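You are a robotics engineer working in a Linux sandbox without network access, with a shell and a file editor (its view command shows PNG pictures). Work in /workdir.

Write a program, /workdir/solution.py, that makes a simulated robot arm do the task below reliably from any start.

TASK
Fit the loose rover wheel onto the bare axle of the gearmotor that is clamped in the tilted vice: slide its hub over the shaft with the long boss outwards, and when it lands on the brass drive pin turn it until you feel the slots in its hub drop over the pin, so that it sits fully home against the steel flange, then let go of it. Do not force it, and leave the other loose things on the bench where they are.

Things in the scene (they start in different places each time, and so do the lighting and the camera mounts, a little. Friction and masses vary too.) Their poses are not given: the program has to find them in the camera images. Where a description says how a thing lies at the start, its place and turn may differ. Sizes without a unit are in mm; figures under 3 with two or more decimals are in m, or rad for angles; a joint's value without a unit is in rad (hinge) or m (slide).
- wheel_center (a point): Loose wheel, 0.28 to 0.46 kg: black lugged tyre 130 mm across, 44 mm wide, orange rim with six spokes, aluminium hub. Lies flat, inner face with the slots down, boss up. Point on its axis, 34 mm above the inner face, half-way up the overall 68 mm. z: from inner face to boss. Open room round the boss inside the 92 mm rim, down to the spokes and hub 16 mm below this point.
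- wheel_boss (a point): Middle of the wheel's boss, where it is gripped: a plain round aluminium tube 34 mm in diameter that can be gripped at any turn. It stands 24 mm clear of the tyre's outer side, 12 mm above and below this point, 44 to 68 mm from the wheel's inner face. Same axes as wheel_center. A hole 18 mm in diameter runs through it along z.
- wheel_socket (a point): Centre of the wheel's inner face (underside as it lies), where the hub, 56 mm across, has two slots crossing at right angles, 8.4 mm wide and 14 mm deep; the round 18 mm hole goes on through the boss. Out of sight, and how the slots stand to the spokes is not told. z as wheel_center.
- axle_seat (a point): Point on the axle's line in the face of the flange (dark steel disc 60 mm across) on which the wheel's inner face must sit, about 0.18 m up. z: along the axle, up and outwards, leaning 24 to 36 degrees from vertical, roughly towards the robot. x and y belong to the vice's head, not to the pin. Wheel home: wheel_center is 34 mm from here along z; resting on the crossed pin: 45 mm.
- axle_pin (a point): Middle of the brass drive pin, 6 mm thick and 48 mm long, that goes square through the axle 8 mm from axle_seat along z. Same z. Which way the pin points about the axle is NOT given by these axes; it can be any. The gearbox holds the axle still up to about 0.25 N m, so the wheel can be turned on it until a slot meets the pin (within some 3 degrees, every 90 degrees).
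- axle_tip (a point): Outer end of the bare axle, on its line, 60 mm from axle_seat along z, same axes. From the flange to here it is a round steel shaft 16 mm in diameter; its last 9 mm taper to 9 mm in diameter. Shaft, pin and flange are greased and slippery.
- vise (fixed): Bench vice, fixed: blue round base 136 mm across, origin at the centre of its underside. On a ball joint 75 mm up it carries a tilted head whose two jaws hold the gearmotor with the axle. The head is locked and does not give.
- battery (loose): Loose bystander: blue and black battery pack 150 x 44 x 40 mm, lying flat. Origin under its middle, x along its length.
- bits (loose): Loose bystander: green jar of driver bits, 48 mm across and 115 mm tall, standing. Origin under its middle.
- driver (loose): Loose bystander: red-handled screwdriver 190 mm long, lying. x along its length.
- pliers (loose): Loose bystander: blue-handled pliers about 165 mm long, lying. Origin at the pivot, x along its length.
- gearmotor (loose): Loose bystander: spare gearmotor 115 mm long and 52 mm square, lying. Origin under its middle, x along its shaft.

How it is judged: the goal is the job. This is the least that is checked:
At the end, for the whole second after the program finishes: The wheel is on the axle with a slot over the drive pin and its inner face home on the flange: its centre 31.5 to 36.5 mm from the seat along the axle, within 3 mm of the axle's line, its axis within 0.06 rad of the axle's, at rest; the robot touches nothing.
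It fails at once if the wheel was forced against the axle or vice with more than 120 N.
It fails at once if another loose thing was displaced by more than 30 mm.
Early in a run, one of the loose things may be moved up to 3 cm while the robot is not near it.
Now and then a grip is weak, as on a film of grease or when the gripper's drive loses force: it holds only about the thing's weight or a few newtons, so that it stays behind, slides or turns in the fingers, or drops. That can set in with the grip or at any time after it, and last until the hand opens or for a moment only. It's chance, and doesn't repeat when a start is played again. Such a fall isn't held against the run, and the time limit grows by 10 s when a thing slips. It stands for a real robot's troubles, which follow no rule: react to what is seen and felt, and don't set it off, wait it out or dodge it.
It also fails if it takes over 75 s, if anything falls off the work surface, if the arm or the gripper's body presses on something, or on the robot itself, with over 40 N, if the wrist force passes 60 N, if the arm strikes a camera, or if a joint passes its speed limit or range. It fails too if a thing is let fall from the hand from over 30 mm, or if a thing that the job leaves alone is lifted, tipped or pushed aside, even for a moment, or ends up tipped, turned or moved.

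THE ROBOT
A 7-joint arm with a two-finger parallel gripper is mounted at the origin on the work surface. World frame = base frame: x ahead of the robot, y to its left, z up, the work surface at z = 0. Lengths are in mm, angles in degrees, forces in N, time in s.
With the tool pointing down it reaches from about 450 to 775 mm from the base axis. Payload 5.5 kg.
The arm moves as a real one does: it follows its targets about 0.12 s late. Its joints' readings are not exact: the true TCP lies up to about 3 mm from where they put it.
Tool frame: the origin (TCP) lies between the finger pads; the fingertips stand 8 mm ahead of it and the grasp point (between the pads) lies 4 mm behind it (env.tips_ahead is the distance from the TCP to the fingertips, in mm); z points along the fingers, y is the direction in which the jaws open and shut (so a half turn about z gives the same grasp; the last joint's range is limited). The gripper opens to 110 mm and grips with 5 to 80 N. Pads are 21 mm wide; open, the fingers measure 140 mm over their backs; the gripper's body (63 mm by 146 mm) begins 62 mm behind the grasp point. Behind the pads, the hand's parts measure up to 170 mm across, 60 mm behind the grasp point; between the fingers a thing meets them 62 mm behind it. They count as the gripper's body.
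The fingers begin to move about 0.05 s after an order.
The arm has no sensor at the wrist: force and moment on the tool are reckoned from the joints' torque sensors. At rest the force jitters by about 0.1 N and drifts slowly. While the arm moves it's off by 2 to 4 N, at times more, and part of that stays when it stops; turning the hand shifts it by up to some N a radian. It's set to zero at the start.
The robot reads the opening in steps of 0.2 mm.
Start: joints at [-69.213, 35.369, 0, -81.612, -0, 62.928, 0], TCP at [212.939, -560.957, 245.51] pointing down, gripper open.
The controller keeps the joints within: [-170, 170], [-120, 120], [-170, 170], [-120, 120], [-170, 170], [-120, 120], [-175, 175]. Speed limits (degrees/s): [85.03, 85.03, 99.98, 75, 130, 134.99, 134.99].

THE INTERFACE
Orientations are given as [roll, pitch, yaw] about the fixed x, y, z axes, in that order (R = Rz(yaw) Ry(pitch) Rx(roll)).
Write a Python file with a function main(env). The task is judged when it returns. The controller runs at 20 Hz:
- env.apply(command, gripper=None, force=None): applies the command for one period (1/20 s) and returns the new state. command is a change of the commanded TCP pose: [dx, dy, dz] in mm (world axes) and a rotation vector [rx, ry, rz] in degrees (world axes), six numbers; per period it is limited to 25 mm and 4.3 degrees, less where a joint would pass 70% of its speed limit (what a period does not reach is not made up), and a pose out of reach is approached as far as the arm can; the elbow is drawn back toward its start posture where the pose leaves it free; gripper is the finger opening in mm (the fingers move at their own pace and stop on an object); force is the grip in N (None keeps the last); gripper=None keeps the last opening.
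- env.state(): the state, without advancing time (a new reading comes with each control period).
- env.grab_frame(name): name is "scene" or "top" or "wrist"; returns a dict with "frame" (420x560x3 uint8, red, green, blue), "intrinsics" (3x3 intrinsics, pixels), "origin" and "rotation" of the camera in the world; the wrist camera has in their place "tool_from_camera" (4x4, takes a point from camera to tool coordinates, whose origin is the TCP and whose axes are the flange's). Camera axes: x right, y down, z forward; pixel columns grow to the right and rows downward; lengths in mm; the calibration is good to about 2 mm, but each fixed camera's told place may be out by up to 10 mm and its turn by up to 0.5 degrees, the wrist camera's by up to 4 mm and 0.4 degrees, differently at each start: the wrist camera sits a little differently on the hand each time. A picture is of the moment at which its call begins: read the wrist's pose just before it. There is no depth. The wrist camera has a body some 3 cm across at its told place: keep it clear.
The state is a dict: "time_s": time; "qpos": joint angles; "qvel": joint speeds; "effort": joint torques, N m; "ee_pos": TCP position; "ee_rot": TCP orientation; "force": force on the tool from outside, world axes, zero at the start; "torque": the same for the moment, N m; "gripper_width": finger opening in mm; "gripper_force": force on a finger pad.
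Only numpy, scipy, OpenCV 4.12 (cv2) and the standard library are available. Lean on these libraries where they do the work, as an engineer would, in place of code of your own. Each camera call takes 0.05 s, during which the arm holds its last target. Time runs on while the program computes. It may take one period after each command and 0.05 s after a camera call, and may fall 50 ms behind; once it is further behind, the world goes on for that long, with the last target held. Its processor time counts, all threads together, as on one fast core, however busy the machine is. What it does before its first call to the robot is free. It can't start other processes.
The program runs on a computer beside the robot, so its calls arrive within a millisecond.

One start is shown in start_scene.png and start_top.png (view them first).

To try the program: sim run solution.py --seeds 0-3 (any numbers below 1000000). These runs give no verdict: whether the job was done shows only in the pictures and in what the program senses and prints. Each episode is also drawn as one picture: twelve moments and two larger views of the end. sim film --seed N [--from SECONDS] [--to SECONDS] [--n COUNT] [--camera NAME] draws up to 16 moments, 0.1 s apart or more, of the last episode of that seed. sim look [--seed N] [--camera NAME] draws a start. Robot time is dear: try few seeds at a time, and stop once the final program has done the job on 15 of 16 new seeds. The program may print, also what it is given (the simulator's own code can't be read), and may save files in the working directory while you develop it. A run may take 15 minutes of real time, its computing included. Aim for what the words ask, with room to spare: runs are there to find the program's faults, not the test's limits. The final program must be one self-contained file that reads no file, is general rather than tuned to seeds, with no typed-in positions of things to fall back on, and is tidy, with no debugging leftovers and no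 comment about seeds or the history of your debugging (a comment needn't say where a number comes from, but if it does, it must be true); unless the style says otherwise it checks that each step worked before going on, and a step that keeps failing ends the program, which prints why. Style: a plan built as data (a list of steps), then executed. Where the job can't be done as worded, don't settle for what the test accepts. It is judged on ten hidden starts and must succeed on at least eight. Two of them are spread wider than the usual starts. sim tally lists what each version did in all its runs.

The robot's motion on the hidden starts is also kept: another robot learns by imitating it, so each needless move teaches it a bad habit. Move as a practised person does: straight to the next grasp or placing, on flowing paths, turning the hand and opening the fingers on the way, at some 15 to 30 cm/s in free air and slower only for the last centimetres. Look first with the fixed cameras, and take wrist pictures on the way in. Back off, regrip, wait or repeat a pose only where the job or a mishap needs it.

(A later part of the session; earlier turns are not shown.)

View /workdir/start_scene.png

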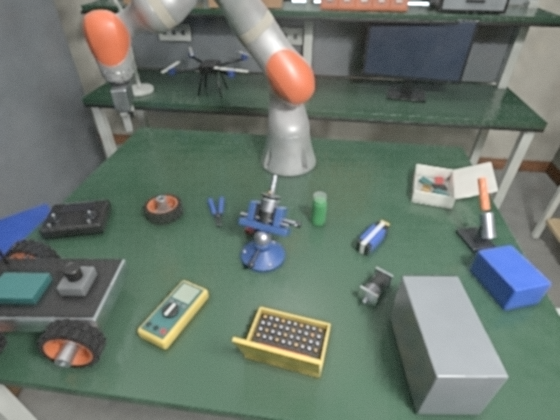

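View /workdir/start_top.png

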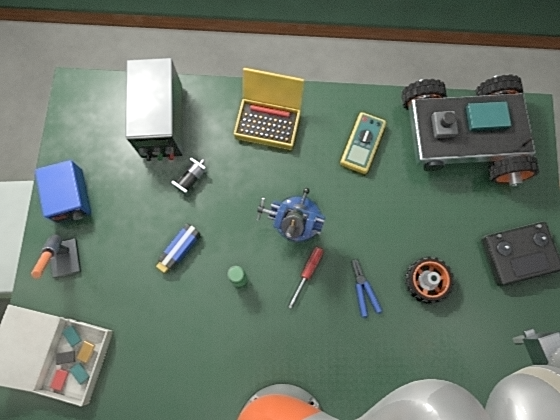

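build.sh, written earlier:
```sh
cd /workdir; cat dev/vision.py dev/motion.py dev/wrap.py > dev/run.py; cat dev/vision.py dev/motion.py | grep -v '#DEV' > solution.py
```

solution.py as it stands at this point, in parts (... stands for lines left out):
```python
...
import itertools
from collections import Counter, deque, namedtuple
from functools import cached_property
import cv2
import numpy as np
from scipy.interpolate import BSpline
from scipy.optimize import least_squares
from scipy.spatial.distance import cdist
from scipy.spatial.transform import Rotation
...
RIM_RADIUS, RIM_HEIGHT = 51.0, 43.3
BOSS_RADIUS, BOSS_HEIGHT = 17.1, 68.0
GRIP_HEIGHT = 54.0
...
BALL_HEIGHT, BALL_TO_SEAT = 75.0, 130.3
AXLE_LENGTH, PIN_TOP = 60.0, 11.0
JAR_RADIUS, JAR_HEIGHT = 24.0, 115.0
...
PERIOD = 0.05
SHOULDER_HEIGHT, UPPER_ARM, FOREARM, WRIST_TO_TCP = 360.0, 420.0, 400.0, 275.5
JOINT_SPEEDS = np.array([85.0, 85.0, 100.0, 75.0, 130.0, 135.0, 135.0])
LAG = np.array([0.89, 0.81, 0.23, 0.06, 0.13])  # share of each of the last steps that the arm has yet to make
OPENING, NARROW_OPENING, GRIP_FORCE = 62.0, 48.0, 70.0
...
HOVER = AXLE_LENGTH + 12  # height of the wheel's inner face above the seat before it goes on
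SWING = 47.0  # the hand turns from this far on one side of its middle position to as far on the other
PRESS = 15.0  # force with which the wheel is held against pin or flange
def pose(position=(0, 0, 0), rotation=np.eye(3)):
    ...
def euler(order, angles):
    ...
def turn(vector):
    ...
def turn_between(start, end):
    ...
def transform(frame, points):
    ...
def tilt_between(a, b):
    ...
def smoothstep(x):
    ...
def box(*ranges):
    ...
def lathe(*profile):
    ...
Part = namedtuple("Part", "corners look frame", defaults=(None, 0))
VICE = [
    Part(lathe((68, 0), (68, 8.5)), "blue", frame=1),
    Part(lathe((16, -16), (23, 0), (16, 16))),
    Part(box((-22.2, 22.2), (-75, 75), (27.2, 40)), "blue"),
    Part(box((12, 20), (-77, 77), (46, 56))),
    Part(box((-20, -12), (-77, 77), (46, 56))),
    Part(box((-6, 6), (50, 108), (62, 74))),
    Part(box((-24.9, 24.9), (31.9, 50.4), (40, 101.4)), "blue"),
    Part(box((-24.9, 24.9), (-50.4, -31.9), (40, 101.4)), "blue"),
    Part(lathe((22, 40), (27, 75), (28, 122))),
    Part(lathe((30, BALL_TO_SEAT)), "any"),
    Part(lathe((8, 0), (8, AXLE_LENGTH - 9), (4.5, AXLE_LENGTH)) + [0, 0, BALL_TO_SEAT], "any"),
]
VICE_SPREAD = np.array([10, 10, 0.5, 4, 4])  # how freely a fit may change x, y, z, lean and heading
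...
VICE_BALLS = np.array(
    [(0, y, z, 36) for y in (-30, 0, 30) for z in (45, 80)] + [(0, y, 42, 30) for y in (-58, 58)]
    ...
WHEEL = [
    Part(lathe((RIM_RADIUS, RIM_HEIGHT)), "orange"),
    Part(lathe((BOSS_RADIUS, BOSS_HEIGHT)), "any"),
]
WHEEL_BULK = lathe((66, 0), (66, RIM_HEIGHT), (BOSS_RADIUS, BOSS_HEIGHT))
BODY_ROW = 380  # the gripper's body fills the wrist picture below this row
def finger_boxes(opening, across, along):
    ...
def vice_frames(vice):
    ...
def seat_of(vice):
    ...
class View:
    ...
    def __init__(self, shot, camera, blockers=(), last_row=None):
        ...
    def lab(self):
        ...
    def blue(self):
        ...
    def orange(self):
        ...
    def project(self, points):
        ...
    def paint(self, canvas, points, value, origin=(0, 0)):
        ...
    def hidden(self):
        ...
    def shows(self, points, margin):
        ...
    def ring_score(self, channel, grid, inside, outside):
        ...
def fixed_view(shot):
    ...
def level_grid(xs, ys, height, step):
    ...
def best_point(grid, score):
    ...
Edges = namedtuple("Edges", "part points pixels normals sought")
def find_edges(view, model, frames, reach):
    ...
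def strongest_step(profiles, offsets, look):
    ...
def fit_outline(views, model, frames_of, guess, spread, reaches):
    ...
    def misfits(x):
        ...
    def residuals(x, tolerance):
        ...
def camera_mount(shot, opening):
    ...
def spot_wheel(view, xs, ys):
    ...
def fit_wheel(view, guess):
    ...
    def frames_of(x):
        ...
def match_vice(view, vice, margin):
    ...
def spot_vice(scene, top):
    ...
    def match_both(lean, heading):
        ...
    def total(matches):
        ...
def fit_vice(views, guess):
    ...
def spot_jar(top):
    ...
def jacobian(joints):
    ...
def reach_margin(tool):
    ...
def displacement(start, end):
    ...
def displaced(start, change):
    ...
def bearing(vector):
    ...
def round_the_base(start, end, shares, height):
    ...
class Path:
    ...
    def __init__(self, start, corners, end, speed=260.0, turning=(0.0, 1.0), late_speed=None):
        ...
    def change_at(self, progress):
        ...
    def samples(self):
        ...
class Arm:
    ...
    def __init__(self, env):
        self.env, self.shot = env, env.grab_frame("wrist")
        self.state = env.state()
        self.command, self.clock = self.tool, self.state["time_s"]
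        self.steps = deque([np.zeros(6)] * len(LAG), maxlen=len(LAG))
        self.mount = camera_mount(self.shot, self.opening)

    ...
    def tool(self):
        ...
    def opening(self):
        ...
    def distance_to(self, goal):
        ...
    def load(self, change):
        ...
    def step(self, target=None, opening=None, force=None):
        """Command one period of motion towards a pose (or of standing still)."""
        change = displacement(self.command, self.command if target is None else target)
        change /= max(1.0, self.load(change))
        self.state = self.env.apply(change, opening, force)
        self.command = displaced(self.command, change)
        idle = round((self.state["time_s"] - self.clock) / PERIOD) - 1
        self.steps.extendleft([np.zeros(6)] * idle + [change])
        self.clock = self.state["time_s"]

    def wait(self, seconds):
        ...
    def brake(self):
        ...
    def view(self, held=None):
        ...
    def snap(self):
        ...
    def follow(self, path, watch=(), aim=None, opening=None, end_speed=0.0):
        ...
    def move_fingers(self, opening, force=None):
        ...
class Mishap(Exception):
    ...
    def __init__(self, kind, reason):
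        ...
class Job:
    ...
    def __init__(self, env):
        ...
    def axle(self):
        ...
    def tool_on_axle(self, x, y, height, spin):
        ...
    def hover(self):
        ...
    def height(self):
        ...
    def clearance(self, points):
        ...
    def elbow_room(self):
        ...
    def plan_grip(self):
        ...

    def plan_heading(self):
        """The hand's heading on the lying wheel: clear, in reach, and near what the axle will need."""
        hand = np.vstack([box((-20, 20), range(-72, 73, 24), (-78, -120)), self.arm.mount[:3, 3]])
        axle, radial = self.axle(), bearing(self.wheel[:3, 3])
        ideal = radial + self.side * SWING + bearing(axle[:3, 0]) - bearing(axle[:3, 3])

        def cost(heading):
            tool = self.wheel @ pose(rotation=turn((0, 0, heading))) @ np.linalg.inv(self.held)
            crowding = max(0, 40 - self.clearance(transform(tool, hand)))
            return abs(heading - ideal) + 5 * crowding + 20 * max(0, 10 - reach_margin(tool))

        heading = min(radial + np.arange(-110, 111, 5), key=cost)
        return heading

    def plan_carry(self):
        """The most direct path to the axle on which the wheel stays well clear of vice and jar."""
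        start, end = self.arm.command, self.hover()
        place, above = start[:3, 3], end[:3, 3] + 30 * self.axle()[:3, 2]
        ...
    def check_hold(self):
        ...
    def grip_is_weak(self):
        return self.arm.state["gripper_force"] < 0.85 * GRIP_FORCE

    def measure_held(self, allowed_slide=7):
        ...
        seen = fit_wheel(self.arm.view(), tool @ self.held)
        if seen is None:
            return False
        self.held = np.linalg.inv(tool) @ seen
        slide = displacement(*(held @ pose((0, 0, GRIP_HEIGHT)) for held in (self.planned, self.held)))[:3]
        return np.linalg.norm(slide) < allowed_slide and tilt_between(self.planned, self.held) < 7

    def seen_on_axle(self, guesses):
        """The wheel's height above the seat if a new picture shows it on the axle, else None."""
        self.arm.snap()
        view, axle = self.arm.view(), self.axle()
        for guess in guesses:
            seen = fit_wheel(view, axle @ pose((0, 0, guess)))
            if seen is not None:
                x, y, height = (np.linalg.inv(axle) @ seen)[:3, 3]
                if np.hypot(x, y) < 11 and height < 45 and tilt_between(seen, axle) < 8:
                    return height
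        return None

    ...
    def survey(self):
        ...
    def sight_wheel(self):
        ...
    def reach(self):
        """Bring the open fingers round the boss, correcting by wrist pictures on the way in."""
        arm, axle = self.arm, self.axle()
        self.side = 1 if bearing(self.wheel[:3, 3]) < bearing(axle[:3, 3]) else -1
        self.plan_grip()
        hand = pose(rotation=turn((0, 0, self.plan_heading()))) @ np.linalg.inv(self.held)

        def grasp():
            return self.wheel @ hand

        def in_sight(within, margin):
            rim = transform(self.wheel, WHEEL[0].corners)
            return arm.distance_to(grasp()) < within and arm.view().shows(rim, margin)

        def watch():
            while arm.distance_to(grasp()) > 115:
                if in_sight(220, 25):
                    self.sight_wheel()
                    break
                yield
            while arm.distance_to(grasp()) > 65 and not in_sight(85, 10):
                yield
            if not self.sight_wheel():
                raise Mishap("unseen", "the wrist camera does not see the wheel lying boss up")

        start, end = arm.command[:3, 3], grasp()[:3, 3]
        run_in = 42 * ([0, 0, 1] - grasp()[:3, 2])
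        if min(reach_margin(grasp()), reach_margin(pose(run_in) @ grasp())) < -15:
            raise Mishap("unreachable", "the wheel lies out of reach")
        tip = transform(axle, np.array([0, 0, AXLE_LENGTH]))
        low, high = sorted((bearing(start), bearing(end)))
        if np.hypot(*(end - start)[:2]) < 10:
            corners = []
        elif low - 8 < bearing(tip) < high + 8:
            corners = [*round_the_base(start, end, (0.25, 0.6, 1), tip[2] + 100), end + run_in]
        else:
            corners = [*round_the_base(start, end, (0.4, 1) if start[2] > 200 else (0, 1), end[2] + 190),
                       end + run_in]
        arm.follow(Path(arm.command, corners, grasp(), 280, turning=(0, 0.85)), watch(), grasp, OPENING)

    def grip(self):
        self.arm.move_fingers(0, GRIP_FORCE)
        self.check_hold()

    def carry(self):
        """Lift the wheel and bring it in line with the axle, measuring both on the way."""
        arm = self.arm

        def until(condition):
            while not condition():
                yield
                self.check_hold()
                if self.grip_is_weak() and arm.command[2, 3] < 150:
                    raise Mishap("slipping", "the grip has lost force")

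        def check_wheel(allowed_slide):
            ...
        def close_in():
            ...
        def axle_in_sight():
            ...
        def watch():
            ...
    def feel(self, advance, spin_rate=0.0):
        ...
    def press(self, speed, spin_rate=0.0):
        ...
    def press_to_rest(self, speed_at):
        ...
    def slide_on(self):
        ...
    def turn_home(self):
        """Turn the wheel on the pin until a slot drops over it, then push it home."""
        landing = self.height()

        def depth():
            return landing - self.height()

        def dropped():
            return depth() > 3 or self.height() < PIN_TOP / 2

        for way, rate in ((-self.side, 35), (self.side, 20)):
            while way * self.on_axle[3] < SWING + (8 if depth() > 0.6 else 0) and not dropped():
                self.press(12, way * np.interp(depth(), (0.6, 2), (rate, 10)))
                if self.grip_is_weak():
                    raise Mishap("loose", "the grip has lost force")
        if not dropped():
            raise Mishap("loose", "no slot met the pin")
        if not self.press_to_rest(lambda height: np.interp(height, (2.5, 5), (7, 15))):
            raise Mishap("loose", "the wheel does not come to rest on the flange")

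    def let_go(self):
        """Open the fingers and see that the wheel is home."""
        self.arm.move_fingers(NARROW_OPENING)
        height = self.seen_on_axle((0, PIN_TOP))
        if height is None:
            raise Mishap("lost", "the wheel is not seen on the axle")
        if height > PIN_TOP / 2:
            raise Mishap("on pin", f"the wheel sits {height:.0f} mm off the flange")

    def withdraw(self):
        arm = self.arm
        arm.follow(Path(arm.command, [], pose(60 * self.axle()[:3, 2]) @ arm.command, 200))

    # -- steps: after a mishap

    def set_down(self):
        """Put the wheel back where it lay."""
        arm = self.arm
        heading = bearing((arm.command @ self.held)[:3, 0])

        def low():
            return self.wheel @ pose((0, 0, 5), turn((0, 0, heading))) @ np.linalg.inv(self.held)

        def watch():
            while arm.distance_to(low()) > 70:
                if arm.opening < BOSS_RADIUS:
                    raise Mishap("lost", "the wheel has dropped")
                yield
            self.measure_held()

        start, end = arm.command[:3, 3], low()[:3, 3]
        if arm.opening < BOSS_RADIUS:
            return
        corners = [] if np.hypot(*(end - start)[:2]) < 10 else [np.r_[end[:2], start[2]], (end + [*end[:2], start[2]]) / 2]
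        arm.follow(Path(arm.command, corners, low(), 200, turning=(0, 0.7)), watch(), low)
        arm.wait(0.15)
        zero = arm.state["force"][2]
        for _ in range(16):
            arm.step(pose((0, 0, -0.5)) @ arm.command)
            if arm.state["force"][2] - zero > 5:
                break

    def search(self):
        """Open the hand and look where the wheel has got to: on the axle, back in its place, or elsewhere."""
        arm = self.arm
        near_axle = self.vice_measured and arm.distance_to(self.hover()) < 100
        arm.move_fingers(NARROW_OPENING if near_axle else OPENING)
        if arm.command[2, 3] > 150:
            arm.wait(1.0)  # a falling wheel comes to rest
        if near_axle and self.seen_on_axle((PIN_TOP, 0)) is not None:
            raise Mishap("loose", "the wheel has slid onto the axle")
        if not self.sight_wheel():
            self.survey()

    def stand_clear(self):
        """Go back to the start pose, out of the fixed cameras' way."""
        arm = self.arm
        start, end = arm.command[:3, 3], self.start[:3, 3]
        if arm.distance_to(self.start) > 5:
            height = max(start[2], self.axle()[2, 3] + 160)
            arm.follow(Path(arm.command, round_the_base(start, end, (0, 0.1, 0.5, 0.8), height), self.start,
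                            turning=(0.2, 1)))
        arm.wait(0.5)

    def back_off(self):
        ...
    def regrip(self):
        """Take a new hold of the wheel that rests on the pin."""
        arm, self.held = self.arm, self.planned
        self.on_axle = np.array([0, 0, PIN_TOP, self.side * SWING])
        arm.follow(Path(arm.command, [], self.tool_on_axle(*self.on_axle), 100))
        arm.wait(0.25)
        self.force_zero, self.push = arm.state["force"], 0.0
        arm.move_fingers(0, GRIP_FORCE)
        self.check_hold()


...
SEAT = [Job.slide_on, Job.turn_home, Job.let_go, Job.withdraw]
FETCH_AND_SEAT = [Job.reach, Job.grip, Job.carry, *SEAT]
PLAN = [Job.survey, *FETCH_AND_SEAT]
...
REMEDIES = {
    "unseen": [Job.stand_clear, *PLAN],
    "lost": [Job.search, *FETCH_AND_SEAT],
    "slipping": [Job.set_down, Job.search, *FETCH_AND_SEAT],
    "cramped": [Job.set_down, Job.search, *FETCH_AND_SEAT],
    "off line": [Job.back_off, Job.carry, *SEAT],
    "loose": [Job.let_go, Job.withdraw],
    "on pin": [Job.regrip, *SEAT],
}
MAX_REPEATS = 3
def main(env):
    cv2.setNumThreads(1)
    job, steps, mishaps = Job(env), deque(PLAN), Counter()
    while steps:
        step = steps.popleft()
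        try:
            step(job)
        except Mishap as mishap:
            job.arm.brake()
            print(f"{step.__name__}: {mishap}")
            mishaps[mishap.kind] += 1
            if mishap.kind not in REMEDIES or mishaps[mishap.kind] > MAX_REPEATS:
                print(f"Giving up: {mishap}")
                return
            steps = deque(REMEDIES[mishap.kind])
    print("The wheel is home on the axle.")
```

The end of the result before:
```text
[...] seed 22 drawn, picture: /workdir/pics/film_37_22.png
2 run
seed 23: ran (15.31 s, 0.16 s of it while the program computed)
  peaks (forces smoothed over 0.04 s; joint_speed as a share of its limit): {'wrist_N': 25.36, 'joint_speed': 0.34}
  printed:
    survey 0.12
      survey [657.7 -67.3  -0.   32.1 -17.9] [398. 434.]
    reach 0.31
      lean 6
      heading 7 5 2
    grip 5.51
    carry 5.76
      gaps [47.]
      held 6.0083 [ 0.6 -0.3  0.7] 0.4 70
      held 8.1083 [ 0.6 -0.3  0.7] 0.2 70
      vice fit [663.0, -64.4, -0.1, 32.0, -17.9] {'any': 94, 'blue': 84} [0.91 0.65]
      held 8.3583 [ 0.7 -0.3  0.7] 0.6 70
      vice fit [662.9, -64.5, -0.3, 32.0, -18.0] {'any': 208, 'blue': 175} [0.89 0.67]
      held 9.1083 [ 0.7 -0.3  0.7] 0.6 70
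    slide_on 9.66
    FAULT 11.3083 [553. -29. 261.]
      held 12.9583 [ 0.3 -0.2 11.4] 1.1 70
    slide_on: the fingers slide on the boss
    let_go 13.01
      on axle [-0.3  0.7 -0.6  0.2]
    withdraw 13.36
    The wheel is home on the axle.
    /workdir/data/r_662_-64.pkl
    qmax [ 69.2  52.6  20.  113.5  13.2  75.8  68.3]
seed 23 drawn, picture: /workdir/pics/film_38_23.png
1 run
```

```bash
cd /workdir; sim film --seed 22 --from 3 --to 13 --n 16 --camera scene; python3 - <<'E'
import pickle,numpy as np
np.set_printoptions(suppress=True,precision=1,linewidth=200)
d=pickle.load(open('/workdir/data/r_660_-98.pkl','rb'))
for c,s in d['log']:
    if 3.2<s['time_s']<6.5: print(round(s['time_s'],2),s['ee_pos'],s['force'],round(s['gripper_width'],1),round(s['gripper_force']))
for n in('660_-98','634_35','662_-64'):
  d=pickle.load(open(f'/workdir/data/r_{n}.pkl','rb'));f=np.array([np.linalg.norm(s['force']) for c,s in d['log']]);print(n,[(round(d['log'][k][1]['time_s'],2),round(f[k])) for k in np.argsort(-f)[:5]])
E
```

View /workdir/pics/part_0_22.png

```text
picture: /workdir/pics/part_1_22.png
3.22 [ 429.1 -210.4   65.7] [ 1.1  0.3 -6.4] 32.9 70
3.32 [ 429.6 -210.4   78.2] [ 1.3  0.2 -6.3] 32.9 70
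3.37 [ 429.6 -210.2   84.7] [ 1.4 -0.5 -8.2] 32.9 70
3.42 [ 429.9 -209.8   94.3] [ 0.4 -1.3 -7. ] 32.9 70
3.47 [ 430.5 -209.3  105.8] [ 1.7 -0.8 -5.4] 32.9 70
3.52 [ 431.2 -208.7  118. ] [ 1.7 -1.2 -3.1] 33.2 40
3.57 [ 432.1 -208.   130.3] [ 3.6 -0.7 -1.3] 33.2 34
3.62 [ 432.9 -207.3  141.3] [ 2.3 -0.8 -2. ] 32.9 70
3.67 [ 433.5 -206.7  149.9] [ 3.4 -1.3 -0.3] 32.9 70
3.72 [ 433.8 -206.2  156. ] [ 2.6 -0.2 -2.6] 32.9 70
3.77 [ 434.  -206.   160.1] [ 2.6 -0.7 -2.6] 32.9 70
3.82 [ 434.1 -205.7  162.9] [ 2.3 -0.7 -4. ] 32.9 70
3.87 [ 434.2 -205.5  164.7] [ 2.4 -1.6 -3.1] 32.9 70
3.92 [ 434.3 -205.5  165.2] [ 3.1 -1.4 -3.6] 32.9 70
3.97 [ 434.3 -205.5  164. ] [ 2.6 -0.7 -2.2] 32.9 70
4.02 [ 434.2 -205.7  161.3] [ 1.8 -1.1 -0.6] 32.9 70
4.07 [ 434.  -205.9  156.9] [ 2.1  0.6 -0.7] 32.9 70
4.12 [ 433.8 -206.1  151.2] [ 2.5  0.1 -0.5] 32.9 70
4.17 [ 433.6 -206.5  143.9] [ 1.4 -1.5 -0.8] 32.9 70
4.27 [ 432.8 -207.   129.3] [ 2.5 -0.6 -2. ] 32.9 70
4.32 [ 432.8 -207.4  123.3] [ 3.8  0.3 -1. ] 32.9 70
4.37 [ 432.6 -207.8  115.6] [ 2.1 -1.8 -1.4] 32.9 70
4.42 [ 432.3 -208.2  107.2] [ 2.3 -1.1 -3. ] 32.9 70
4.47 [ 431.9 -208.6   99. ] [ 2.3 -0.7 -4.4] 32.9 70
4.52 [ 431.6 -208.9   91.4] [ 1.4  0.1 -4.9] 32.9 70
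4.57 [ 431.3 -209.2   84.4] [ 0.7 -1.6 -4.4] 32.9 70
4.62 [ 431.1 -209.5   78.4] [ 1.1 -1.5 -5.3] 32.9 70
4.67 [ 430.9 -209.7   73.2] [ 1.4 -0.1 -3.5] 32.9 70
4.72 [ 430.7 -209.9   69. ] [ 2.1  0.  -4. ] 32.9 70
4.77 [ 430.6 -210.1   65.7] [ 1.3 -0.  -4.6] 32.9 70
4.82 [ 430.5 -210.2   63.6] [ 1.4  0.2 -4.9] 32.9 70
4.87 [ 430.5 -210.2   62.6] [ 2.2  0.5 -4. ] 32.9 70
4.92 [ 430.5 -210.3   62.2] [ 2.3  0.8 -3.7] 32.9 70
4.97 [ 430.6 -210.3   62. ] [ 2.2  0.4 -3.1] 32.9 70
5.02 [ 430.6 -210.3   61.8] [ 2.4  0.4 -2.8] 32.9 70
5.07 [ 430.6 -210.3   61.4] [ 2.3  0.5 -3.2] 32.9 70
5.12 [ 430.6 -210.3   61. ] [ 2.3  0.7 -3.4] 32.9 70
5.17 [ 430.6 -210.3   60.5] [ 2.2  1.3 -3.5] 32.9 70
5.22 [ 430.6 -210.3   60. ] [ 2.5  0.5 -3.3] 32.9 70
5.27 [ 430.6 -210.3   59.5] [ 2.2  0.3 -3.6] 32.9 70
5.32 [ 430.6 -210.3   59. ] [ 2.3  0.4 -3.3] 32.9 70
5.37 [ 430.6 -210.3   58.5] [ 2.6  0.3 -2.7] 32.9 70
5.42 [ 430.6 -210.3   58. ] [ 2.3  0.2 -2.7] 32.9 70
5.47 [ 430.6 -210.3   57.5] [ 2.2 -0.1 -2.2] 32.9 70
5.52 [ 430.6 -210.3   57. ] [ 2.4 -0.  -2.3] 32.9 70
5.57 [ 430.6 -210.3   56.5] [ 2.2 -0.3 -2.3] 32.9 70
5.62 [ 430.6 -210.1   56.1] [-2.1  8.1 19.5] 32.9 70
5.67 [ 430.6 -210.    55.9] [-8.2  9.9 46.2] 32.9 70
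5.72 [ 430.7 -210.3   55.4] [ 1.6 -1.1  1.5] 42.1 0
5.77 [ 430.7 -210.3   55.2] [ 2.4 -0.9  1.7] 54.7 0
5.82 [ 430.7 -210.3   55.1] [ 2.6 -1.3  1.7] 59.5 0
5.87 [ 430.7 -210.3   55. ] [ 2.4 -1.3  2. ] 61.0 0
5.92 [ 430.7 -210.3   55. ] [ 2.2 -1.3  1.8] 61.7 0
5.97 [ 430.7 -210.4   55. ] [ 2.5 -1.1  1.8] 62.0 0
6.12 [ 430.7 -210.4   55. ] [ 2.8 -1.2  2.3] 62.0 0
6.17 [ 430.4 -210.3   54.7] [ 2.5 -1.   1.6] 62.0 0
6.22 [ 430.1 -210.2   54.3] [ 2.5 -0.9  1.8] 53.0 0
6.27 [ 429.9 -210.2   54.2] [ 2.3 -0.8  1.5] 36.1 0
6.32 [ 429.9 -210.1   54.1] [ 2.  -0.1  6. ] 32.9 70
6.37 [ 429.9 -210.1   54.1] [ 2.1 -0.1  6. ] 32.9 70
6.42 [ 429.8 -210.1   54.2] [ 3.7 -1.2 -2.5] 32.9 70
6.47 [ 429.7 -210.1   54.8] [ 2.3 -0.9 -4.1] 32.9 70
660_-98 [(5.67, 48), (19.72, 21), (5.62, 21), (17.27, 19), (19.77, 19)]
634_35 [(13.5, 32), (2.85, 31), (2.8, 28), (13.55, 24), (13.45, 23)]
662_-64 [(11.61, 28), (12.91, 26), (11.66, 22), (11.81, 18), (12.96, 18)]
```

```text
The path /workdir/pics/part_0_22.png does not exist. Please provide a valid path.
```

View /workdir/pics/part_1_22.png

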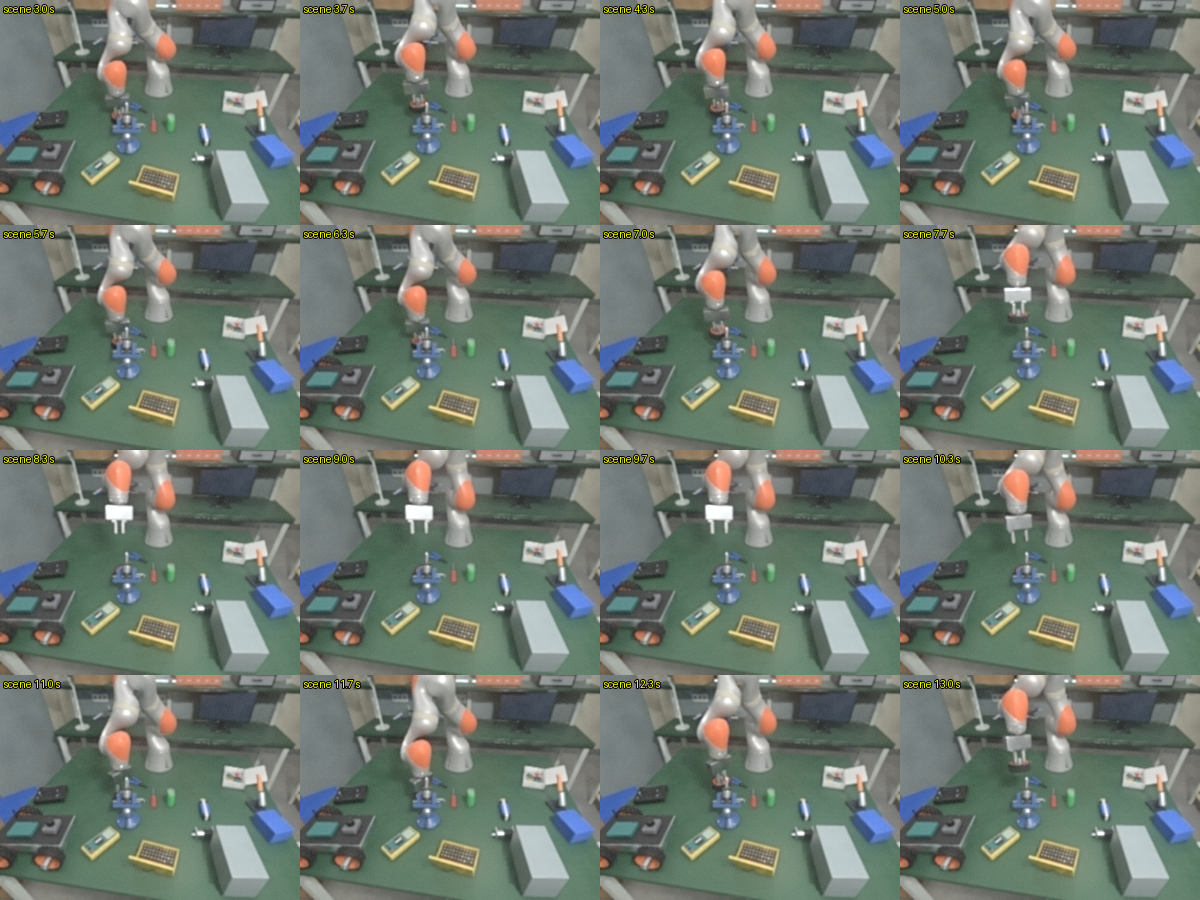

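```bash
cd /workdir; python3 - <<'E'
s=open('dev/motion.py').read()
def rep(a,b):
    global s
    assert a in s,a
    s=s.replace(a,b)
i=s.index("    def set_down");j=s.index("    def stand_clear")
s=s[:i]+'''    def set_down(self):
        """Bring the wheel back down to where it lay, if it is still in the hand."""
        arm = self.arm
        heading = bearing((arm.command @ self.held)[:3, 0])

        def low():
            return self.wheel @ pose((0, 0, 3), turn((0, 0, heading))) @ np.linalg.inv(self.held)

        def watch():
            while arm.distance_to(low()) > 50:
                yield
                self.check_hold()
            self.measure_held()

        self.check_hold()
        start, end = arm.command[:3, 3], low()[:3, 3]
        over = np.r_[end[:2], start[2]]
        corners = [over, (over + end) / 2] if np.linalg.norm(over - start) > 10 else []
        arm.follow(Path(arm.command, corners, low(), 200, turning=(0, 0.7)), watch(), low)
        arm.wait(0.1)

    def search(self):
        """Open the hand and look where the wheel has got to: on the axle, near its old place, or elsewhere."""
        arm = self.arm
        near_axle = self.vice_measured and arm.distance_to(self.hover()) < 100
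        arm.move_fingers(NARROW_OPENING if near_axle else OPENING)
        if arm.command[2, 3] > 150:
            arm.wait(1.0)  # a fallen wheel comes to rest
        if near_axle:
            if self.height() < HOVER - 10:
                self.withdraw()
            if self.seen_on_axle() is not None:
                raise Mishap("loose", "the wheel is on the axle")
        if not self.sight_wheel():
            self.survey()

'''+s[j:]
rep("def seen_on_axle(self, guesses):","def seen_on_axle(self):")
rep("for guess in guesses:","for guess in (0, PIN_TOP):")
rep("height = self.seen_on_axle((0, PIN_TOP))","height = self.seen_on_axle()")
rep('''        if height > PIN_TOP / 2:''','''        self.on_axle[2] = height
        if height > PIN_TOP / 2:''')
rep("np.array([0, 0, PIN_TOP, self.side * SWING])","np.array([0, 0, self.on_axle[2], self.side * SWING])")
rep('''        return self.arm.state["gripper_force"] < 0.85 * GRIP_FORCE''','''        return max(self.arm.grip_forces) < 0.85 * GRIP_FORCE''')
rep("        self.mount = camera_mount","        self.grip_forces = deque(maxlen=3)\n        self.mount = camera_mount")
rep('''        self.clock = self.state["time_s"]
        LOG''','''        self.clock = self.state["time_s"]
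        self.grip_forces.append(self.state["gripper_force"])
        LOG''')
rep("self.grip_is_weak() and arm.command[2, 3] < 150","self.grip_is_weak() and arm.command[2, 3] < 200")
rep("(2.5, 5), (7, 15)","(3, 6), (6, 15)")
rep('''        def cost(heading):
            tool = self.wheel @ pose(rotation=turn((0, 0, heading))) @ np.linalg.inv(self.held)
            crowding = max(0, 40 - self.clearance(transform(tool, hand)))
            return abs(heading - ideal) + 5 * crowding + 20 * max(0, 10 - reach_margin(tool))

        heading = min(radial + np.arange(-110, 111, 5), key=cost)
''','''        def room(heading):
            tool = self.wheel @ pose(rotation=turn((0, 0, heading))) @ np.linalg.inv(self.held)
            return self.clearance(transform(tool, hand)), reach_margin(tool)

        def cost(heading):
            gap, margin = room(heading)
            return abs(heading - ideal) + 5 * max(0, 40 - gap) + 20 * max(0, 10 - margin)

        heading = min(radial + np.arange(-110, 111, 5), key=cost)
        gap, margin = room(heading)
        if gap < 0 or margin < -15:
            raise Mishap("unreachable", "the hand cannot get at the wheel where it lies")
''')
rep('''        if min(reach_margin(grasp()), reach_margin(pose(run_in) @ grasp())) < -15:
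            raise Mishap("unreachable", "the wheel lies out of reach")
''','')
rep('''    def grip(self):
''','''    def grip(self):
        """Shut the fingers on the boss."""
        self.arm.step()
''')
rep('''    def withdraw(self):
''','''    def withdraw(self):
        """Draw the open hand back along the axle."""
''')
rep('''print("The wheel is home on the axle.")''','''print(f"The wheel is home: its inner face is seen {job.on_axle[2]:+.1f} mm from the flange.")''')
open('dev/motion.py','w').write(s)
E
sh dev/build.sh; python3 -m pyflakes solution.py 2>/dev/null; awk 'length>120' solution.py; sed -n '/^class Mishap/,$p' solution.py
```

```text
class Mishap(Exception):
    """A step did not work; `kind` picks the remedy."""

    def __init__(self, kind, reason):
        super().__init__(reason)
        self.kind = kind


class Job:
    """What is known about the scene, and the steps of the plan."""

    def __init__(self, env):
        self.env, self.arm = env, Arm(env)
        self.start = self.arm.command
        self.vice, self.vice_measured, self.jar = None, False, None
        self.wheel = None  # the wheel's pose when last seen out of the hand
        self.planned = self.held = None  # its pose in the tool frame, as gripped and as last seen
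        self.side = 1  # +1: it comes to the axle from the robot's right; -1: from its left
        self.on_axle = np.zeros(4)  # its commanded x, y, height and spin in the axle's frame
        self.force_zero, self.push = np.zeros(3), 0.0

    # -- poses and clearances

    def axle(self):
        """The seat's frame, with x pointing away from the robot."""
        seat = seat_of(self.vice)
        z = seat[:3, 2]
        y = np.cross(z, seat[:3, 3] * [1, 1, 0])
        y /= np.linalg.norm(y)
        return pose(seat[:3, 3], np.c_[np.cross(y, z), y, z])

    def tool_on_axle(self, x, y, height, spin):
        return self.axle() @ pose((x, y, height), turn((0, 0, spin))) @ np.linalg.inv(self.held)

    def hover(self):
        return self.tool_on_axle(0, 0, HOVER, self.side * SWING)

    def height(self):
        """Of the held wheel's inner face above the seat."""
        return (np.linalg.inv(self.axle()) @ self.arm.tool @ self.held)[2, 3]

    def clearance(self, points):
        """Least distance from some points to the vice's head and the jar."""
        balls = np.c_[transform(vice_frames(self.vice)[0], VICE_BALLS[:, :3]), VICE_BALLS[:, 3]]
        if self.jar is not None:
            balls = np.vstack([balls, [(*self.jar[:2], z, JAR_RADIUS + 5) for z in (30, 65, 100)]])
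        return np.min(cdist(points, balls[:, :3]) - balls[:, 3])

    def elbow_room(self):
        """The least reach margin over all that the hand has to do at the axle."""
        return min(reach_margin(self.tool_on_axle(0, 0, height, spin))
                   for height in (0, HOVER / 2, HOVER + 10) for spin in (-SWING, 0, SWING))

    def plan_grip(self):
        """Choose the grip: the hand leans on the boss only as far as the elbow needs at the axle."""
        for lean in range(0, 35, 2):
            height = GRIP_HEIGHT + 10.5 * np.sin(np.radians(lean))
            self.planned = self.held = np.linalg.inv(pose((0, 0, height), turn((0, 180 + lean, 0))))
            if self.elbow_room() > (5 if self.vice_measured else 14):
                break

    def plan_heading(self):
        """The hand's heading on the lying wheel: clear, in reach, and near what the axle will need."""
        hand = np.vstack([box((-20, 20), range(-72, 73, 24), (-78, -120)), self.arm.mount[:3, 3]])
        axle, radial = self.axle(), bearing(self.wheel[:3, 3])
        ideal = radial + self.side * SWING + bearing(axle[:3, 0]) - bearing(axle[:3, 3])

        def room(heading):
            tool = self.wheel @ pose(rotation=turn((0, 0, heading))) @ np.linalg.inv(self.held)
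            return self.clearance(transform(tool, hand)), reach_margin(tool)

        def cost(heading):
            gap, margin = room(heading)
            return abs(heading - ideal) + 5 * max(0, 40 - gap) + 20 * max(0, 10 - margin)

        heading = min(radial + np.arange(-110, 111, 5), key=cost)
        gap, margin = room(heading)
        if gap < 0 or margin < -15:
            raise Mishap("unreachable", "the hand cannot get at the wheel where it lies")
        return heading

    def plan_carry(self):
        """The most direct path to the axle on which the wheel stays well clear of vice and jar."""
        start, end = self.arm.command, self.hover()
        place, above = start[:3, 3], end[:3, 3] + 30 * self.axle()[:3, 2]
        if place[2] > above[2] - 100:
            return Path(start, [above], end, 140)
        away = (place - self.vice[:3]) * [1, 1, 0]
        away /= np.linalg.norm(away)
        outline = lathe((66, 0), (40, 0), (66, RIM_HEIGHT))[::2]
        paths, gaps = [], []
        for sidestep, steep in itertools.product((0, 20, 45), (0, 0.3, 0.6, 1)):
            aside = place + sidestep * away
            corners = [place + [0, 0, 50], aside + [0, 0, 65]] if sidestep else []
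            corners += [aside + [0, 0, 120 + 110 * steep],
                        *round_the_base(aside, above, [0.35 * (1 - steep), 0.75], above[2] + 10 + 60 * steep), above]
            paths.append(Path(start, corners, end, 250, turning=(0.2, 0.9), late_speed=140))
            gaps.append(self.clearance(np.vstack([
                transform(tool @ self.held, outline) for tool in paths[-1].samples()
                if tool[2, 3] > place[2] + 20 and np.linalg.norm(tool[:3, 3] - end[:3, 3]) > 45])))
            if gaps[-1] > 24:
                break
        return next(path for path, gap in zip(paths, gaps) if gap > min(24, max(gaps) - 2))

    # -- checks

    def check_hold(self):
        if abs(self.arm.opening - 2 * BOSS_RADIUS) > 5:
            raise Mishap("lost", f"the fingers are {self.arm.opening:.0f} mm apart, not on the boss")

    def grip_is_weak(self):
        return max(self.arm.grip_forces) < 0.85 * GRIP_FORCE

    def measure_held(self, allowed_slide=7):
        """Update the wheel's pose in the hand from a new picture; tells whether it still sits well."""
        self.arm.snap()
        tool = self.arm.tool
        seen = fit_wheel(self.arm.view(), tool @ self.held)
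        if seen is None:
            return False
        self.held = np.linalg.inv(tool) @ seen
        slide = displacement(*(held @ pose((0, 0, GRIP_HEIGHT)) for held in (self.planned, self.held)))[:3]
        return np.linalg.norm(slide) < allowed_slide and tilt_between(self.planned, self.held) < 7

    def seen_on_axle(self):
        """The wheel's height above the seat if a new picture shows it on the axle, else None."""
        self.arm.snap()
        view, axle = self.arm.view(), self.axle()
        for guess in (0, PIN_TOP):
            seen = fit_wheel(view, axle @ pose((0, 0, guess)))
            if seen is not None:
                x, y, height = (np.linalg.inv(axle) @ seen)[:3, 3]
                if np.hypot(x, y) < 11 and height < 45 and tilt_between(seen, axle) < 8:
                    return height
        return None

    # -- steps: fetching the wheel

    def survey(self):
        """Find wheel, vice and jar with the fixed cameras."""
        top = fixed_view(self.env.grab_frame("top"))
        if self.vice is None:
            self.vice = spot_vice(fixed_view(self.env.grab_frame("scene")), top)
        self.wheel, self.jar = spot_wheel(top, (150, 900), (-750, 750)), spot_jar(top)
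        if self.vice is None or self.wheel is None:
            raise Mishap("unseen", "no vice in sight" if self.vice is None else "no wheel lying flat in sight")

    def sight_wheel(self):
        """Correct the lying wheel's pose from a new wrist picture; tells whether it was seen."""
        self.arm.snap()
        view = self.arm.view()
        guess = spot_wheel(view, *(self.wheel[:2, 3, None] + [-140, 140]))
        seen = None if guess is None else fit_wheel(view, guess)
        if seen is None:
            return False
        eye, rim = view.camera[:3, 3], transform(seen, np.array([0, 0, RIM_HEIGHT]))
        if tilt_between(seen, guess) < 4 and abs(seen[2, 3]) < 7:
            # Flat on the bench: the known height gives the distance better than the picture does.
            seen = pose(eye + (rim - eye) * (RIM_HEIGHT - eye[2]) / (rim[2] - eye[2]) - [0, 0, RIM_HEIGHT])
        self.wheel = seen
        return True

    def reach(self):
        """Bring the open fingers round the boss, correcting by wrist pictures on the way in."""
        arm, axle = self.arm, self.axle()
        self.side = 1 if bearing(self.wheel[:3, 3]) < bearing(axle[:3, 3]) else -1
        self.plan_grip()
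        hand = pose(rotation=turn((0, 0, self.plan_heading()))) @ np.linalg.inv(self.held)

        def grasp():
            return self.wheel @ hand

        def in_sight(within, margin):
            rim = transform(self.wheel, WHEEL[0].corners)
            return arm.distance_to(grasp()) < within and arm.view().shows(rim, margin)

        def watch():
            while arm.distance_to(grasp()) > 115:
                if in_sight(220, 25):
                    self.sight_wheel()
                    break
                yield
            while arm.distance_to(grasp()) > 65 and not in_sight(85, 10):
                yield
            if not self.sight_wheel():
                raise Mishap("unseen", "the wrist camera does not see the wheel lying boss up")

        start, end = arm.command[:3, 3], grasp()[:3, 3]
        run_in = 42 * ([0, 0, 1] - grasp()[:3, 2])
        tip = transform(axle, np.array([0, 0, AXLE_LENGTH]))
        low, high = sorted((bearing(start), bearing(end)))
        if np.hypot(*(end - start)[:2]) < 10:
            corners = []
        elif low - 8 < bearing(tip) < high + 8:
            corners = [*round_the_base(start, end, (0.25, 0.6, 1), tip[2] + 100), end + run_in]
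        else:
            corners = [*round_the_base(start, end, (0.4, 1) if start[2] > 200 else (0, 1), end[2] + 190),
                       end + run_in]
        arm.follow(Path(arm.command, corners, grasp(), 280, turning=(0, 0.85)), watch(), grasp, OPENING)

    def grip(self):
        """Shut the fingers on the boss."""
        self.arm.step()
        self.arm.move_fingers(0, GRIP_FORCE)
        self.check_hold()

    def carry(self):
        """Lift the wheel and bring it in line with the axle, measuring both on the way."""
        arm = self.arm

        def until(condition):
            while not condition():
                yield
                self.check_hold()
                if self.grip_is_weak() and arm.command[2, 3] < 200:
                    raise Mishap("slipping", "the grip has lost force")

        def check_wheel(allowed_slide):
            if not self.measure_held(allowed_slide):
                raise Mishap("slipping", "the wheel has moved in the fingers")

        def close_in():
            return arm.distance_to(self.hover()) < 45

        def axle_in_sight():
            ends = transform(self.axle(), np.array([[0, 0, 0], [0, 0, AXLE_LENGTH]]))
            return arm.distance_to(self.hover()) < 190 and arm.view(self.held).shows(ends, 25)

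        def watch():
            start, views = arm.command, []
            if start[2, 3] < 150:
                yield from until(lambda: arm.distance_to(start) > 25)
                check_wheel(5)
            while len(views) < (2 if self.vice_measured else 4):
                yield from until(lambda: axle_in_sight() or close_in())
                if close_in():
                    break
                check_wheel(14)
                views.append(arm.view(self.held))
                vice = fit_vice(views[-2:], self.vice)
                if vice is not None:
                    self.vice, self.vice_measured = vice, True
                taken_at = arm.command
                yield from until(lambda: arm.distance_to(taken_at) > 20 or close_in())
            if not self.vice_measured:
                raise Mishap("off line", "the wrist camera did not get a good view of the axle")
            if self.elbow_room() < -9:
                raise Mishap("cramped", "the elbow has no room at the axle with this grip")
            yield from until(lambda: arm.distance_to(self.hover()) < 25)
            check_wheel(14)

        arm.follow(self.plan_carry(), watch(), self.hover, end_speed=30)
        self.on_axle = np.array([0, 0, HOVER, self.side * SWING])
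        readings = []
        for speed in (30, 30, 25, 20):
            self.force_zero = arm.state["force"]
            self.feel(speed)
            readings.append(arm.state["force"])
        self.force_zero, self.push = np.mean(readings, axis=0), 0.0

    # -- steps: on the axle

    def feel(self, advance, spin_rate=0.0):
        """One period of motion along and about the axle, giving way to sideways force."""
        arm, axes = self.arm, self.axle()[:3, :3]
        sideways = ((arm.state["force"] - self.force_zero) @ axes)[:2]
        sideways *= max(0.0, 1 - 3.0 / max(np.linalg.norm(sideways), 1e-6))
        self.on_axle += PERIOD * np.r_[np.clip(0.6 * sideways, -12, 12), -advance, spin_rate]
        arm.step(self.tool_on_axle(*self.on_axle))
        before, self.push = self.push, (arm.state["force"] - self.force_zero) @ axes[:, 2]
        if self.push > max(5.0, before + 3.5):
            # It has struck something: take back the lead that the command has on the arm.
            self.on_axle[2] = max(self.on_axle[2], self.height() - 0.2)
        self.check_hold()

    def press(self, speed, spin_rate=0.0):
        """One period of advancing at up to `speed`, or of leaning with PRESS on what is in the way."""
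        lack = PRESS - self.push
        free = speed > 15 and self.push < 6
        self.feel(speed if free else np.clip(lack * (0.2 + 0.05 * abs(lack)), -12, speed), spin_rate)

    def press_to_rest(self, speed_at):
        """Advance until something firm stops the wheel; False if nothing does."""
        heights = deque(maxlen=10)
        for _ in range(round(10 / PERIOD)):
            self.press(speed_at(self.on_axle[2]))
            if self.push > 0.6 * PRESS:
                heights.append(self.height())
            else:
                heights.clear()
            patience = 3 if self.height() < PIN_TOP + 5 else 10
            if len(heights) >= patience and heights[-patience] - heights[-1] < 0.3:
                return True
            if self.height() < -5 or (self.grip_is_weak() and self.push > 4 and self.height() < PIN_TOP + 3):
                break
        return False

    def slide_on(self):
        """Slide the hub over the shaft, slowly at the tip and at the pin, until it lands."""
        heights, speeds = (13.5, 21, 50, 56), (8, 45, 45, 12)
        landed = self.press_to_rest(lambda height: np.interp(height, heights, speeds))
        held, believed = self.held, self.height()
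        sits_well = self.measure_held()
        slide = self.height() - believed
        self.held = held @ pose((0, 0, slide))
        self.on_axle[2] += slide
        if self.height() > PIN_TOP + 6:
            raise Mishap("off line", f"the wheel stops {self.height():.0f} mm short of the flange")
        if not (landed and sits_well) or self.grip_is_weak():
            raise Mishap("loose", "the fingers slide on the boss")

    def turn_home(self):
        """Turn the wheel on the pin until a slot drops over it, then push it home."""
        landing = self.height()

        def depth():
            return landing - self.height()

        def dropped():
            return depth() > 3 or self.height() < PIN_TOP / 2

        for way, rate in ((-self.side, 35), (self.side, 20)):
            while way * self.on_axle[3] < SWING + (8 if depth() > 0.6 else 0) and not dropped():
                self.press(12, way * np.interp(depth(), (0.6, 2), (rate, 10)))
                if self.grip_is_weak():
                    raise Mishap("loose", "the grip has lost force")
        if not dropped():
            raise Mishap("loose", "no slot met the pin")
        if not self.press_to_rest(lambda height: np.interp(height, (3, 6), (6, 15))):
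            raise Mishap("loose", "the wheel does not come to rest on the flange")

    def let_go(self):
        """Open the fingers and see that the wheel is home."""
        self.arm.move_fingers(NARROW_OPENING)
        height = self.seen_on_axle()
        if height is None:
            raise Mishap("lost", "the wheel is not seen on the axle")
        self.on_axle[2] = height
        if height > PIN_TOP / 2:
            raise Mishap("on pin", f"the wheel sits {height:.0f} mm off the flange")

    def withdraw(self):
        """Draw the open hand back along the axle."""
        arm = self.arm
        arm.follow(Path(arm.command, [], pose(60 * self.axle()[:3, 2]) @ arm.command, 200))

    # -- steps: after a mishap

    def set_down(self):
        """Bring the wheel back down to where it lay, if it is still in the hand."""
        arm = self.arm
        heading = bearing((arm.command @ self.held)[:3, 0])

        def low():
            return self.wheel @ pose((0, 0, 3), turn((0, 0, heading))) @ np.linalg.inv(self.held)

        def watch():
            while arm.distance_to(low()) > 50:
                yield
                self.check_hold()
            self.measure_held()

        self.check_hold()
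        start, end = arm.command[:3, 3], low()[:3, 3]
        over = np.r_[end[:2], start[2]]
        corners = [over, (over + end) / 2] if np.linalg.norm(over - start) > 10 else []
        arm.follow(Path(arm.command, corners, low(), 200, turning=(0, 0.7)), watch(), low)
        arm.wait(0.1)

    def search(self):
        """Open the hand and look where the wheel has got to: on the axle, near its old place, or elsewhere."""
        arm = self.arm
        near_axle = self.vice_measured and arm.distance_to(self.hover()) < 100
        arm.move_fingers(NARROW_OPENING if near_axle else OPENING)
        if arm.command[2, 3] > 150:
            arm.wait(1.0)  # a fallen wheel comes to rest
        if near_axle:
            if self.height() < HOVER - 10:
                self.withdraw()
            if self.seen_on_axle() is not None:
                raise Mishap("loose", "the wheel is on the axle")
        if not self.sight_wheel():
            self.survey()

    def stand_clear(self):
        """Go back to the start pose, out of the fixed cameras' way."""
        arm = self.arm
        start, end = arm.command[:3, 3], self.start[:3, 3]
        if arm.distance_to(self.start) > 5:
            height = max(start[2], self.axle()[2, 3] + 160)
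            arm.follow(Path(arm.command, round_the_base(start, end, (0, 0.1, 0.5, 0.8), height), self.start,
                            turning=(0.2, 1)))
        arm.wait(0.5)

    def back_off(self):
        """Draw the wheel off the axle and to one side, for a new look."""
        arm = self.arm
        if self.height() < HOVER - 3 and arm.distance_to(self.hover()) < 80:
            while self.on_axle[2] < HOVER:
                self.feel(-40)
        aside = self.tool_on_axle(0, -170 * self.side, HOVER + 40, self.side * SWING)
        arm.follow(Path(arm.command, [arm.command[:3, 3] + 30 * self.axle()[:3, 2]], aside, 200))

    def regrip(self):
        """Take a new hold of the wheel that rests on the pin."""
        arm, self.held = self.arm, self.planned
        self.on_axle = np.array([0, 0, self.on_axle[2], self.side * SWING])
        arm.follow(Path(arm.command, [], self.tool_on_axle(*self.on_axle), 100))
        arm.wait(0.25)
        self.force_zero, self.push = arm.state["force"], 0.0
        arm.move_fingers(0, GRIP_FORCE)
        self.check_hold()


# ---------------------------------------------------------------- the plan

SEAT = [Job.slide_on, Job.turn_home, Job.let_go, Job.withdraw]
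FETCH_AND_SEAT = [Job.reach, Job.grip, Job.carry, *SEAT]
PLAN = [Job.survey, *FETCH_AND_SEAT]
# What replaces the rest of the plan after each kind of mishap.
REMEDIES = {
    "unseen": [Job.stand_clear, *PLAN],
    "lost": [Job.search, *FETCH_AND_SEAT],
    "slipping": [Job.set_down, Job.search, *FETCH_AND_SEAT],
    "cramped": [Job.set_down, Job.search, *FETCH_AND_SEAT],
    "off line": [Job.back_off, Job.carry, *SEAT],
    "loose": [Job.let_go, Job.withdraw],
    "on pin": [Job.regrip, *SEAT],
}
MAX_REPEATS = 3


def main(env):
    cv2.setNumThreads(1)
    job, steps, mishaps = Job(env), deque(PLAN), Counter()
    while steps:
        step = steps.popleft()
        try:
            step(job)
        except Mishap as mishap:
            job.arm.brake()
            print(f"{step.__name__}: {mishap}")
            mishaps[mishap.kind] += 1
            if mishap.kind not in REMEDIES or mishaps[mishap.kind] > MAX_REPEATS:
                print(f"Giving up: {mishap}")
                return
            steps = deque(REMEDIES[mishap.kind])
    print(f"The wheel is home: its inner face is seen {job.on_axle[2]:+.1f} mm from the flange.")
```

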